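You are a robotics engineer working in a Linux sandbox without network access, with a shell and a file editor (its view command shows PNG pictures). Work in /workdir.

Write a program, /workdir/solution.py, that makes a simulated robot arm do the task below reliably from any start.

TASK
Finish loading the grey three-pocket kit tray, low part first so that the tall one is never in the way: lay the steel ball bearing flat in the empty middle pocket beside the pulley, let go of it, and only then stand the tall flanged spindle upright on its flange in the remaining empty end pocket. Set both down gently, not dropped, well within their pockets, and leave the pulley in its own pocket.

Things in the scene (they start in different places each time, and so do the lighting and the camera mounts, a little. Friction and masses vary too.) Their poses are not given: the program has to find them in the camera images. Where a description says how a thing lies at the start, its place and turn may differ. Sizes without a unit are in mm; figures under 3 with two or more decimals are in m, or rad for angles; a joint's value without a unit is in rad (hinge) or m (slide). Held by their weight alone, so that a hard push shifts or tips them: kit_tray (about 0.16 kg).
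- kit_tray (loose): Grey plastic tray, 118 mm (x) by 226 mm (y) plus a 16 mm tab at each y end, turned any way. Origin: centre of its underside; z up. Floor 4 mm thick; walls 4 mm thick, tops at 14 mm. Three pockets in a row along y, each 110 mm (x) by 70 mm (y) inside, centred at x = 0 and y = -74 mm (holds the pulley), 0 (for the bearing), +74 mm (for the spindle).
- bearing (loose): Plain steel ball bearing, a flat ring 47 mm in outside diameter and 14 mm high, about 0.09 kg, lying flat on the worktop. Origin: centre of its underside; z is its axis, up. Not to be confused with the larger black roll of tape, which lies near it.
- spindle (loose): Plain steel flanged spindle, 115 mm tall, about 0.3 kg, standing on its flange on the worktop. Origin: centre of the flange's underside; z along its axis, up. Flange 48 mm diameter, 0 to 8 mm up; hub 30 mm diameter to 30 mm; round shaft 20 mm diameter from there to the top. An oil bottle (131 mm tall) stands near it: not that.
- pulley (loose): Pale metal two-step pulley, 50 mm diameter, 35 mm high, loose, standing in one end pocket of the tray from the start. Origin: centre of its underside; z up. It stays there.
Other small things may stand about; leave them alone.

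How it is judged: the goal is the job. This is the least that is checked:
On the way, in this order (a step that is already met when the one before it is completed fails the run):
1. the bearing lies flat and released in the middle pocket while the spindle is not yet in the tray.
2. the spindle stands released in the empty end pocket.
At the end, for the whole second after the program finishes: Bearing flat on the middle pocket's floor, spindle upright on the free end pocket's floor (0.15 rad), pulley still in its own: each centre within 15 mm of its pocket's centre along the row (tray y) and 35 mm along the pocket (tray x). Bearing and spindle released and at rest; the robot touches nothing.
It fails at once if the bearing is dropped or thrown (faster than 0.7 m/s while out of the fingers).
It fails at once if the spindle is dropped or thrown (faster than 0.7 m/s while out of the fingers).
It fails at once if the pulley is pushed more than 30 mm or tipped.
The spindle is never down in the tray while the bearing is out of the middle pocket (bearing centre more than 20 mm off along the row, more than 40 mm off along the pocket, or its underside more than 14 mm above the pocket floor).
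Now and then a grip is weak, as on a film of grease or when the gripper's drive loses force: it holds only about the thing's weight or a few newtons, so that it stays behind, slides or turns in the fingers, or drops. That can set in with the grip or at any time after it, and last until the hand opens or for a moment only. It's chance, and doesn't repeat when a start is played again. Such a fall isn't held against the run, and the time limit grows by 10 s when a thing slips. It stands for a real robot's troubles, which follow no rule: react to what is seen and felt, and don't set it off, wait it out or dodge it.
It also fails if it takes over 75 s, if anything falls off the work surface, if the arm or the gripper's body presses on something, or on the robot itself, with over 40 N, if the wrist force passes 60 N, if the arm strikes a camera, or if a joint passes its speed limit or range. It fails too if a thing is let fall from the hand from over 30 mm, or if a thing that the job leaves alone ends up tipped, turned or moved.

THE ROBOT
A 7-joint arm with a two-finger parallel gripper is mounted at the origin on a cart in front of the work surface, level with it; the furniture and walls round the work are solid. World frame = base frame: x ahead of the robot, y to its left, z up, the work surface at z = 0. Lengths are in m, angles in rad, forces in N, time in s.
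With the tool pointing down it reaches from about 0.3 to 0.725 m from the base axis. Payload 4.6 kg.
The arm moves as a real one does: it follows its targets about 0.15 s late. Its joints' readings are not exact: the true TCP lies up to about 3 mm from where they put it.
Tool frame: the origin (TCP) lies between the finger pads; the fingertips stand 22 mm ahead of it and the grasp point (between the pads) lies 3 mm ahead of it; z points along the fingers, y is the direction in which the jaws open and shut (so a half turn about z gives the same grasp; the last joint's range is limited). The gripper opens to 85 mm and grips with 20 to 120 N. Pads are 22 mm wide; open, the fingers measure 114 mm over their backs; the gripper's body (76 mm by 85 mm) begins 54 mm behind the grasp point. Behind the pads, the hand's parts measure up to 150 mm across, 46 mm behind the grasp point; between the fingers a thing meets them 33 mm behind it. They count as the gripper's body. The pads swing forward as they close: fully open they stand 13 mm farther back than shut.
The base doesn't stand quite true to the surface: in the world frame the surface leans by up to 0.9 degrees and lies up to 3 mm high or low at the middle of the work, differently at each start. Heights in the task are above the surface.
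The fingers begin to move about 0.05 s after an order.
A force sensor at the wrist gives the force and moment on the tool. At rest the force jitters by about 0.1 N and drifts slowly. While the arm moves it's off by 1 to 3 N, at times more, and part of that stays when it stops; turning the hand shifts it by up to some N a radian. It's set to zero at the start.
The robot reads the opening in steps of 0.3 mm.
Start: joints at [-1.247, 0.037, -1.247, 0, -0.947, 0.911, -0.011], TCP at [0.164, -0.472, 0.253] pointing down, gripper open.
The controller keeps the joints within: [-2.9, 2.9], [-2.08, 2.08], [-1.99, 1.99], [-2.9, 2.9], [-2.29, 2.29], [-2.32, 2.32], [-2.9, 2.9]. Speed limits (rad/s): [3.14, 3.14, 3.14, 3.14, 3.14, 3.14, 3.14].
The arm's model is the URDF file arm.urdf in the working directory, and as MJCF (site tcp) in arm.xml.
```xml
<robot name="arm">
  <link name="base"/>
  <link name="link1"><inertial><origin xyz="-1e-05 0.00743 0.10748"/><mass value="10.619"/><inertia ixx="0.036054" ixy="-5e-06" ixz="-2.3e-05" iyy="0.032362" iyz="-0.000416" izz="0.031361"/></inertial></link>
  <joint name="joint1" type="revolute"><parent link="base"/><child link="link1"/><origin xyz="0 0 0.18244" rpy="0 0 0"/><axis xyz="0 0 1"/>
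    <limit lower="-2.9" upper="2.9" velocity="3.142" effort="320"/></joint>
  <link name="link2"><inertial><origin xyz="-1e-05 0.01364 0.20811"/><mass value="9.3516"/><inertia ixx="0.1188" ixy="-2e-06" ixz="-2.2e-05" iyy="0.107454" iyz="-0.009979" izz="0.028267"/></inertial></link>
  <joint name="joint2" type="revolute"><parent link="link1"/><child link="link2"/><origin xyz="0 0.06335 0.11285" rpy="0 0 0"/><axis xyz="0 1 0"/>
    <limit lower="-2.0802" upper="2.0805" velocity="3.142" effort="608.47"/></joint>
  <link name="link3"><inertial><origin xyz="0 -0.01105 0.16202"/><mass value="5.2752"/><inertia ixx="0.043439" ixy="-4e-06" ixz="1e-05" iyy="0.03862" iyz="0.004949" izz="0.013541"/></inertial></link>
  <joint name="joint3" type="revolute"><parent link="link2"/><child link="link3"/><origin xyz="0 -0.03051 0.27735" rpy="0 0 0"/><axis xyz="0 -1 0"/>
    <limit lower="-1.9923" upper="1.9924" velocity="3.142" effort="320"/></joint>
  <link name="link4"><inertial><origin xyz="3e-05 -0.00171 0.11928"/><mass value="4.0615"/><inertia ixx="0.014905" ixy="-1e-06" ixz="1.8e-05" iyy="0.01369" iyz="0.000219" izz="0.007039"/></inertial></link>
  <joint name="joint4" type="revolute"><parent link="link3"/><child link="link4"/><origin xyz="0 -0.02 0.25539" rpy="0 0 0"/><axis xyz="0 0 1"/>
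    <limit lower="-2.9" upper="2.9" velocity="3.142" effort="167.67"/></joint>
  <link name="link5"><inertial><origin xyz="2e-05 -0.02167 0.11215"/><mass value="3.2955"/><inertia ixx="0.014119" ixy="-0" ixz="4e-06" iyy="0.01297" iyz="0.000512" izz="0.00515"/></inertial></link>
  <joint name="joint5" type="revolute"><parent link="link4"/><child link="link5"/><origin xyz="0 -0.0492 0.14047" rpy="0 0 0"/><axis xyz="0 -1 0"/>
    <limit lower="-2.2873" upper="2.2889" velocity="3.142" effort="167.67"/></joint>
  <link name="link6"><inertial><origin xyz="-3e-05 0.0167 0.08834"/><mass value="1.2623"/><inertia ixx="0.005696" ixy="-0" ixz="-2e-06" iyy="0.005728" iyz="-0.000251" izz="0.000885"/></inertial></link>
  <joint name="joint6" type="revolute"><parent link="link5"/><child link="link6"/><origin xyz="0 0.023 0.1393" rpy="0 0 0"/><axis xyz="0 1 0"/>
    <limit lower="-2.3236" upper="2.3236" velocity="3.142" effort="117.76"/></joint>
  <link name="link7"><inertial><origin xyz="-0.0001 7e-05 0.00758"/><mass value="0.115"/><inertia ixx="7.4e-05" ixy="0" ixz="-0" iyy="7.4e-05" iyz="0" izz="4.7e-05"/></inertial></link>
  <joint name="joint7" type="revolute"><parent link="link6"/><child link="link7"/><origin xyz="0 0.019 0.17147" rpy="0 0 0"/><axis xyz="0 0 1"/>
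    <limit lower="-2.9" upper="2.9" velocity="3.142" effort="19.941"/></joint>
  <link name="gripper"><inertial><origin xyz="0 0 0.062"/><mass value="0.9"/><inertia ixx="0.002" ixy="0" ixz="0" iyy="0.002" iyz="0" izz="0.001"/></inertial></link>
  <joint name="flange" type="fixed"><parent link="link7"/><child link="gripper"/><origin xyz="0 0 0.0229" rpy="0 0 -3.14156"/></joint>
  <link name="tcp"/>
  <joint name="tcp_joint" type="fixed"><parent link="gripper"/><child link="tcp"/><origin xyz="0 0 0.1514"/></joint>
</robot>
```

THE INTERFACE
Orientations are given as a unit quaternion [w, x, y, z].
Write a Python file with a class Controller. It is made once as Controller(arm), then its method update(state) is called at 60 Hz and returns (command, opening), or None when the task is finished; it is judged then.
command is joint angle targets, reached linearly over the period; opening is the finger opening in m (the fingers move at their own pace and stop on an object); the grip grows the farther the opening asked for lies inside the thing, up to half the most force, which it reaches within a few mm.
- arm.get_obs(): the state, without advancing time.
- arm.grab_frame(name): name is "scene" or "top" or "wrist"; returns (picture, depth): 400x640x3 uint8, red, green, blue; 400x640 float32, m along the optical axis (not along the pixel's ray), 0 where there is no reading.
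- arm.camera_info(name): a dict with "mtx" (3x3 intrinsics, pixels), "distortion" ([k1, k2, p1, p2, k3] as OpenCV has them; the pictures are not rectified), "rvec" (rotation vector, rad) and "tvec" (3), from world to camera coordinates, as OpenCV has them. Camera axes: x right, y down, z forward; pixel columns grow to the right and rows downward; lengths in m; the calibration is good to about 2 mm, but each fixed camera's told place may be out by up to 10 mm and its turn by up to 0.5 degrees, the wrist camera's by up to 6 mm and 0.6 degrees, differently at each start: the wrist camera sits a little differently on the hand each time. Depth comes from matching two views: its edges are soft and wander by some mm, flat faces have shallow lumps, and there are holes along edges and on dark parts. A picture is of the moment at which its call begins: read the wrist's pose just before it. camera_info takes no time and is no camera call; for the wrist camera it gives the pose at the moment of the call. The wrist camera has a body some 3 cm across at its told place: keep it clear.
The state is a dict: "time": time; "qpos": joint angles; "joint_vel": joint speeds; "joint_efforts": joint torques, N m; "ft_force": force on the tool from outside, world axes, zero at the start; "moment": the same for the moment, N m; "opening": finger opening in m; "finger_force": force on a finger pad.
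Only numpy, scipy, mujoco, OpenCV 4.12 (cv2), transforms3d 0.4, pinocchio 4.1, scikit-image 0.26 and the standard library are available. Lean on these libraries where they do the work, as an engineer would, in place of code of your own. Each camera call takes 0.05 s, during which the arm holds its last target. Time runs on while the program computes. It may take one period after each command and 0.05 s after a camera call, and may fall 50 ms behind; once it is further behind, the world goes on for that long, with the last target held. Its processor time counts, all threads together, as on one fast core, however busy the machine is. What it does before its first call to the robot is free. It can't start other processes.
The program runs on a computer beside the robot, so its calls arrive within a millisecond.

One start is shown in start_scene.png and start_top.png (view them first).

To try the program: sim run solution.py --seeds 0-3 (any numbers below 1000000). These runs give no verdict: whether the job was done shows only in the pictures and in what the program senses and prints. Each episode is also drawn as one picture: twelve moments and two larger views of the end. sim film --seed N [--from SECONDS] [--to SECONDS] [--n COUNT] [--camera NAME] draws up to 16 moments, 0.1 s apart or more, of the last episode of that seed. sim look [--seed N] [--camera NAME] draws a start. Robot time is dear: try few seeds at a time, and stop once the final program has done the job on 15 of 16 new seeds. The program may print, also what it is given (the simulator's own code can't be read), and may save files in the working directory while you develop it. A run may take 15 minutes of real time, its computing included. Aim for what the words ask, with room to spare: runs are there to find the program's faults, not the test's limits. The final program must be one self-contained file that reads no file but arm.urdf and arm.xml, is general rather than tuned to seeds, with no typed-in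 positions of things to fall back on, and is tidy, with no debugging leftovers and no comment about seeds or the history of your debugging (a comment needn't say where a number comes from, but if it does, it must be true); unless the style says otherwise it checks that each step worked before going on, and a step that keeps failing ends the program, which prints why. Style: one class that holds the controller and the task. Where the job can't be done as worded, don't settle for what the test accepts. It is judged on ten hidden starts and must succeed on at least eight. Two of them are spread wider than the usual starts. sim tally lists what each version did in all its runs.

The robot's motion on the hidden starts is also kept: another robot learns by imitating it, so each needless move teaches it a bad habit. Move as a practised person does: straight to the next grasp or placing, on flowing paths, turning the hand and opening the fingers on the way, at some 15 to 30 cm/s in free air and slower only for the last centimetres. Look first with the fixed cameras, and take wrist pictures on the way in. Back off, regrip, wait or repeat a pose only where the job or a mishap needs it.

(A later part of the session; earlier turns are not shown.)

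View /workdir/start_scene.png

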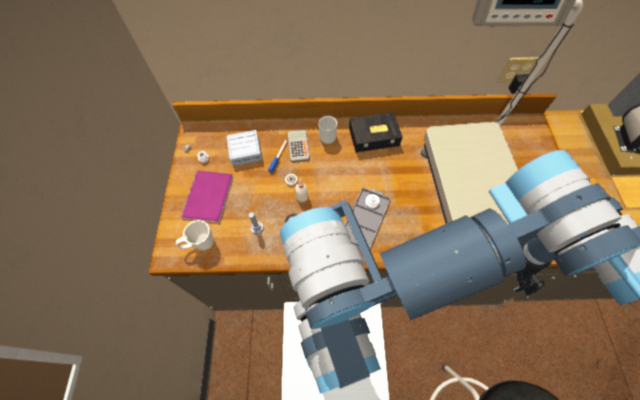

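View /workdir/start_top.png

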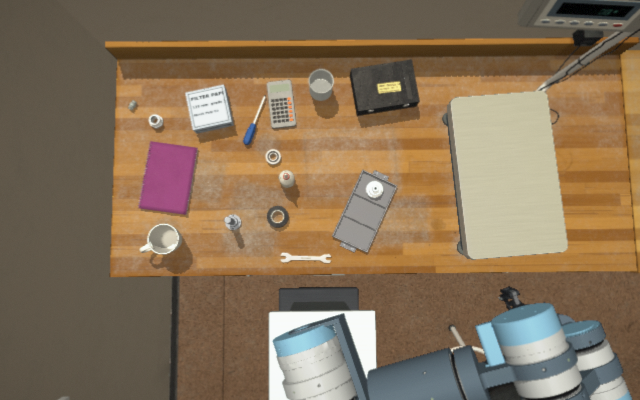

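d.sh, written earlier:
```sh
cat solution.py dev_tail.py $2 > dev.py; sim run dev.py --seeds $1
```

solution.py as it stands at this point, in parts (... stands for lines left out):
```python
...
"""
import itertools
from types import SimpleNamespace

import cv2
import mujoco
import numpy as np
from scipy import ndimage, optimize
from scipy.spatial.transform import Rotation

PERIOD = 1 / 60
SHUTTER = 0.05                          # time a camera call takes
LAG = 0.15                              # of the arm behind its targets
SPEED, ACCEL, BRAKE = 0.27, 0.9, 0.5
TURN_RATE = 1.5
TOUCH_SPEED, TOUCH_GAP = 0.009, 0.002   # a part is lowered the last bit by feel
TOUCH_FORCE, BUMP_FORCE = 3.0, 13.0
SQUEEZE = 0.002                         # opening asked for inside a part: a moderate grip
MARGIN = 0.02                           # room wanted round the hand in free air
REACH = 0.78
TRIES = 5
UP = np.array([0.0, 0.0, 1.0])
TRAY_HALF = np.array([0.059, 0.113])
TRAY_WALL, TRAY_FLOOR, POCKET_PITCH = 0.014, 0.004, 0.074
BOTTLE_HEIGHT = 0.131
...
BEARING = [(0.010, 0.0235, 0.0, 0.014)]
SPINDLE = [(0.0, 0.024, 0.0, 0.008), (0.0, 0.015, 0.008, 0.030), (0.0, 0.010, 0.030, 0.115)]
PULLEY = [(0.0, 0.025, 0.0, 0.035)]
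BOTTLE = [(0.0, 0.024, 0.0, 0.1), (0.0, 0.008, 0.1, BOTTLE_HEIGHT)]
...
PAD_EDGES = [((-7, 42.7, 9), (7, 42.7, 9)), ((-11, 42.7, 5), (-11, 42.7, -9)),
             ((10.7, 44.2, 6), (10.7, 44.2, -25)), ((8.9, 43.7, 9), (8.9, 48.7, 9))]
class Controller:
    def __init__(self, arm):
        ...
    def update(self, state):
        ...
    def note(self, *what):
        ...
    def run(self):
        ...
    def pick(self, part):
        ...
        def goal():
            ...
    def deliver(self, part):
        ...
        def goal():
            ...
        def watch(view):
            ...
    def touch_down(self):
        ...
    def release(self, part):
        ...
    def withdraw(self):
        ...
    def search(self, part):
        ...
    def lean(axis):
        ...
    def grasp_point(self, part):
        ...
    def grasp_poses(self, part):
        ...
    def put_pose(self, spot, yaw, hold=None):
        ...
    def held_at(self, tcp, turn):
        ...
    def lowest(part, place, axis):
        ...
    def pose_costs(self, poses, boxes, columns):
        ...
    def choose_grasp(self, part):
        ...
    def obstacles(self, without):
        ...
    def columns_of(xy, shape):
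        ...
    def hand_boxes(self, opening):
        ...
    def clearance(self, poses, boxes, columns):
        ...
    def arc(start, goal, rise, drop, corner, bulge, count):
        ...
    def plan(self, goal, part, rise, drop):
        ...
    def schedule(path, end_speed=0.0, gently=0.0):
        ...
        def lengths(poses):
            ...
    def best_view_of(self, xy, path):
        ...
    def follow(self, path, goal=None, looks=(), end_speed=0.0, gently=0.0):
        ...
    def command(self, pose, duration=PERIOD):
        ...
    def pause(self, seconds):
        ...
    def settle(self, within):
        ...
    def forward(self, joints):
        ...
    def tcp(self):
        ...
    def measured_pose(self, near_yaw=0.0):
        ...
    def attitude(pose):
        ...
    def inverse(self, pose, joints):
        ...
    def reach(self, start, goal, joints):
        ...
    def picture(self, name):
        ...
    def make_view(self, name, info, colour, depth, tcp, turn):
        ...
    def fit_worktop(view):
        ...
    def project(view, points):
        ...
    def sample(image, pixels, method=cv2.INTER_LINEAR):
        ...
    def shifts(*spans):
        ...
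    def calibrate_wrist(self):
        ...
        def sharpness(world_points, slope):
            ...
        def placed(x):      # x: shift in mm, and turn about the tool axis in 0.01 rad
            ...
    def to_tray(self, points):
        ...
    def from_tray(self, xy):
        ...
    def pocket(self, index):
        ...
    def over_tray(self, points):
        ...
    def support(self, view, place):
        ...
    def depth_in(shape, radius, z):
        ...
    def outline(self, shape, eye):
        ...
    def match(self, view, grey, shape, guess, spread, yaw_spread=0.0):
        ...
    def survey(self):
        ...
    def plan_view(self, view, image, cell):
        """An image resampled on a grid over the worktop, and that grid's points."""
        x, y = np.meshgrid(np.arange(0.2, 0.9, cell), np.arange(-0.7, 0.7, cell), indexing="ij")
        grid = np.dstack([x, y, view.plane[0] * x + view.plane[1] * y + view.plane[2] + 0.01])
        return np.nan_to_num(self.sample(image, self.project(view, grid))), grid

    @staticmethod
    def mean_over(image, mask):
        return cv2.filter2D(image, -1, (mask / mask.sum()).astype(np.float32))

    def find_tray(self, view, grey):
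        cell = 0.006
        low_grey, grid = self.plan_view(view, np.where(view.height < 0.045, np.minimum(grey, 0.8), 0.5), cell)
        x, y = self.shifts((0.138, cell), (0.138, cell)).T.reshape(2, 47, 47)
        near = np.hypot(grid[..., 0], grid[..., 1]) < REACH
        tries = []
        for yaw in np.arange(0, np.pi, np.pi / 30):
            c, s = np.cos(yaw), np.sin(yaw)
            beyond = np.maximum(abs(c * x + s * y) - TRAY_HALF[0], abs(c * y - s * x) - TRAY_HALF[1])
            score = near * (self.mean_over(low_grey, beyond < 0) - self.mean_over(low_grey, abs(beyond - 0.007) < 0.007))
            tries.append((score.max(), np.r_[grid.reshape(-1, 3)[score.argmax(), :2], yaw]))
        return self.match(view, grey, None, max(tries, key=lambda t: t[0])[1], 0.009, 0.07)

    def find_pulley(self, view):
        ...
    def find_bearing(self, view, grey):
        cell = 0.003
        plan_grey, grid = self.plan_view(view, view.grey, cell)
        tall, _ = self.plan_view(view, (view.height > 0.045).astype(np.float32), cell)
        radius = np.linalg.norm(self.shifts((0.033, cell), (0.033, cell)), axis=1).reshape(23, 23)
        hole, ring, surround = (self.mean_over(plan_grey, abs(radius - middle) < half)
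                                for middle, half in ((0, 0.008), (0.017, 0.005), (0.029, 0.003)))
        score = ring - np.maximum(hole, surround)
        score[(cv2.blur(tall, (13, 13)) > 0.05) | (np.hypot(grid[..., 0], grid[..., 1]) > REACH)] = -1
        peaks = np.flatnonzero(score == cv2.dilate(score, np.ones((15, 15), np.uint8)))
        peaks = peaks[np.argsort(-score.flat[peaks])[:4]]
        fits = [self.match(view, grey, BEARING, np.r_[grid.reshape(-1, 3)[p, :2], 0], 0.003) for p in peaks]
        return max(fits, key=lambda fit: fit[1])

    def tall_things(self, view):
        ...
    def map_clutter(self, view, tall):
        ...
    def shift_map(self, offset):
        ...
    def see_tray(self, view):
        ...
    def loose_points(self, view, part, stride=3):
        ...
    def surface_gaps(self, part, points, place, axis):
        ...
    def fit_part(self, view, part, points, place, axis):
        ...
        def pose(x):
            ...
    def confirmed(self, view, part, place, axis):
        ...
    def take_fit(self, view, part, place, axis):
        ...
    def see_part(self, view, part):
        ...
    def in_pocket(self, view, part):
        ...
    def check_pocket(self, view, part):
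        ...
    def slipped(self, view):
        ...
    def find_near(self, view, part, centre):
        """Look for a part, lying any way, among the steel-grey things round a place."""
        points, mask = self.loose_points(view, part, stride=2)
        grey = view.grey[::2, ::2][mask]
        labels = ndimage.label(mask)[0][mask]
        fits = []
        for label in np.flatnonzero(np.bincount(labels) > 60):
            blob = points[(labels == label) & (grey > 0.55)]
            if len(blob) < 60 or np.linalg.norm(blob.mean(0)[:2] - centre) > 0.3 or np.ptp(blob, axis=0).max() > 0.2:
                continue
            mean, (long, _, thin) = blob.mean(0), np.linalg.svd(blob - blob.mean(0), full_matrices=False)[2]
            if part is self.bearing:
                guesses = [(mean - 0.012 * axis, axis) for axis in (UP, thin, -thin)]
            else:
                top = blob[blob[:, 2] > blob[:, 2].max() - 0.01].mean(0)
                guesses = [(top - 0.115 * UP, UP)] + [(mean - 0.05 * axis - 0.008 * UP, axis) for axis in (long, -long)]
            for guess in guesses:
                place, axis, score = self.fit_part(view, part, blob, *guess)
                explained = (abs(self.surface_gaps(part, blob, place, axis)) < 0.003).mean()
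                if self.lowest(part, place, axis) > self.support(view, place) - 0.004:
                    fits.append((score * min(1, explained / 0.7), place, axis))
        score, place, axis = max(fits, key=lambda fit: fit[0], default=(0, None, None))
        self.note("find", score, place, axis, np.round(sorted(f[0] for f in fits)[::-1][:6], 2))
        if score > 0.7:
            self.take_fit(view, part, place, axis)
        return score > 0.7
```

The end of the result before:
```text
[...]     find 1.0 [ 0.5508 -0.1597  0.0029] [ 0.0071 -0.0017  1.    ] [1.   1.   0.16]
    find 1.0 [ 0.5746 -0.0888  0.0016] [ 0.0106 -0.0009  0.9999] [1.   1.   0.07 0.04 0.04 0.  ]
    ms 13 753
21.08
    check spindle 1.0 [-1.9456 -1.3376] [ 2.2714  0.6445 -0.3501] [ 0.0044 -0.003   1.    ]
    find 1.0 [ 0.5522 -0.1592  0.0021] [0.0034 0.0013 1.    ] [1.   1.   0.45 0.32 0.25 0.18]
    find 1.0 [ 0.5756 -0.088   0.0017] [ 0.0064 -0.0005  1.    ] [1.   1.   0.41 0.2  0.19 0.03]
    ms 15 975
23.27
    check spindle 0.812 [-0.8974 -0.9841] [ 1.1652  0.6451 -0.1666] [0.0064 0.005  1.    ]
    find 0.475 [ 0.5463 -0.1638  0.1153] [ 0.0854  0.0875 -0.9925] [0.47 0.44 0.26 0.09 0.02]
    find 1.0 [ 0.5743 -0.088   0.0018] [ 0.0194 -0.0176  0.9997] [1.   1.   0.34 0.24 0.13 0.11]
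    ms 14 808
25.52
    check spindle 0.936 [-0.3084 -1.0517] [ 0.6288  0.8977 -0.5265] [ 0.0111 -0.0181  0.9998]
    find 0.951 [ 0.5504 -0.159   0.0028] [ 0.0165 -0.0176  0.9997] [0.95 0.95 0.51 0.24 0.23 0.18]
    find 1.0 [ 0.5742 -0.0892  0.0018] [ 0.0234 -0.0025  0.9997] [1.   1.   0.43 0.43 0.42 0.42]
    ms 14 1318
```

```bash
cd /workdir; python - <<'E'
s=open('solution.py').read()
s=s.replace("import ndimage, optimize","import ndimage, optimize, signal")
s=s.replace('''    def mean_over(image, mask):
        return cv2.filter2D(image, -1, (mask / mask.sum()).astype(np.float32))''','''    def contrast(image, inner, outer):
        """At each pixel, the mean under one symmetric mask less the mean under another."""
        return signal.fftconvolve(image, (inner / inner.sum() - outer / outer.sum()).astype(np.float32), "same")''')
s=s.replace("near * (self.mean_over(low_grey, beyond < 0) - self.mean_over(low_grey, abs(beyond - 0.007) < 0.007))","near * self.contrast(low_grey, beyond < 0, abs(beyond - 0.007) < 0.007)")
s=s.replace('''        hole, ring, surround = (self.mean_over(plan_grey, abs(radius - middle) < half)
                                for middle, half in ((0, 0.008), (0.017, 0.005), (0.029, 0.003)))
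        score = ring - np.maximum(hole, surround)
''','''        hole, ring, surround = radius < 0.008, abs(radius - 0.017) < 0.005, abs(radius - 0.029) < 0.003
        score = np.minimum(self.contrast(plan_grey, ring, hole), self.contrast(plan_grey, ring, surround))
''')
s=s.replace('''                guesses = [(top - 0.115 * UP, UP)] + [(mean - 0.05 * axis - 0.008 * UP, axis) for axis in (long, -long)]
''','''                foot = blob[blob[:, 2] < blob[:, 2].min() + 0.01].mean(0)
                guesses = [(top - 0.115 * UP, UP), (foot - 0.008 * UP, UP)]
                guesses += [(mean - 0.05 * axis - 0.008 * UP, axis) for axis in (long, -long)]
''')
open('solution.py','w').write(s)
E
sh d.sh 0,2 || true; python ld.py -1
```

View /workdir/pics/a.png

```text
seed 0: ran (1.64 s, 0.14 s of it while the program computed)
  peaks (forces smoothed over 0.04 s; joint_speed as a share of its limit): {'wrist_N': 0.03, 'joint_speed': 0.0}
  printed:
    0.00 survey {'tray': (array([ 0.244,  0.58 , -0.07 ]), 0.017779565519756742), 'bearing': (array([0.581, 0.145, 0.   ]), 0.9112594959347747), 'spindle': (array([0.455, 0.165, 0.   ]), 0.8714768290519714)}
    0.00 survey {'tray': (array([0.249, 0.6  , 0.07 ]), 0.017601797978083294), 'bearing': (array([0.58 , 0.145, 0.   ]), 0.9121011246082394), 'spindle': (array([0.455, 0.164, 0.   ]), 0.871802806854248)}
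    0.00 survey {'tray': (array([ 0.243,  0.58 , -0.058]), 0.019727617502212524), 'bearing': (array([0.58 , 0.145, 0.   ]), 0.9111431920251181), 'spindle': (array([0.455, 0.164, 0.   ]), 0.8714175224304199)}
    Stopped: the overhead camera does not see the tray.
    slow [(0.0, 1.45)]
seed 2: ran (1.67 s, 0.17 s of it while the program computed)
  peaks (forces smoothed over 0.04 s; joint_speed as a share of its limit): {'wrist_N': 0.03, 'joint_speed': 0.0}
  printed:
    0.00 survey {'tray': (array([ 0.266,  0.583, -0.058]), 0.030539095401763916), 'bearing': (array([0.538, 0.196, 0.   ]), 0.7901565915062314), 'spindle': (array([0.557, 0.053, 0.   ]), 0.9119119778485365)}
    0.00 survey {'tray': (array([0.26 , 0.583, 0.023]), 0.0207270085811615), 'bearing': (array([0.538, 0.196, 0.   ]), 0.7912860143752325), 'spindle': (array([0.557, 0.053, 0.   ]), 0.9126752035958426)}
    0.00 survey {'tray': (array([ 0.266,  0.579, -0.082]), 0.033502002557118736), 'bearing': (array([0.538, 0.196, 0.   ]), 0.7918162572951544), 'spindle': (array([0.557, 0.052, 0.   ]), np.float64(0.9051461340964869))}
    Stopped: the overhead camera does not see the tray.
    slow [(0.0, 1.637)]
2 run
/workdir/ld.py:17: RuntimeWarning: invalid value encountered in divide
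  X=lambda t_:80+(t_-t[0])/(t[-1]-t[0])*1600
/workdir/ld.py:21: RuntimeWarning: invalid value encountered in cast
  for y,c in zip(ys,[(0,0,200),(0,150,0),(200,0,0)]): cv2.polylines(im,[np.c_[X(t),200*i+190-(y-lo)/(hi-lo)*175].astype(np.int32)],0,c,1,cv2.LINE_AA)
Traceback (most recent call last):
  File "/workdir/ld.py", line 33, in <module>
    L,F=load(int(sys.argv[1]));plot(L,'pics/a.png');frames(F[2:],'pics/b.png',6,.5)
                                                    ~~~~~~^^^^^^^^^^^^^^^^^^^^^^^^^
  File "/workdir/ld.py", line 30, in frames
    cv2.imwrite(out,grid(ims,n))
                    ~~~~^^^^^^^
  File "/workdir/ld.py", line 10, in grid
    a=a+[a[0]*0]*(-len(a)%n);return np.vstack([np.hstack(a[i:i+n]) for i in range(0,len(a),n)])
         ~^^^
IndexError: list index out of range
```

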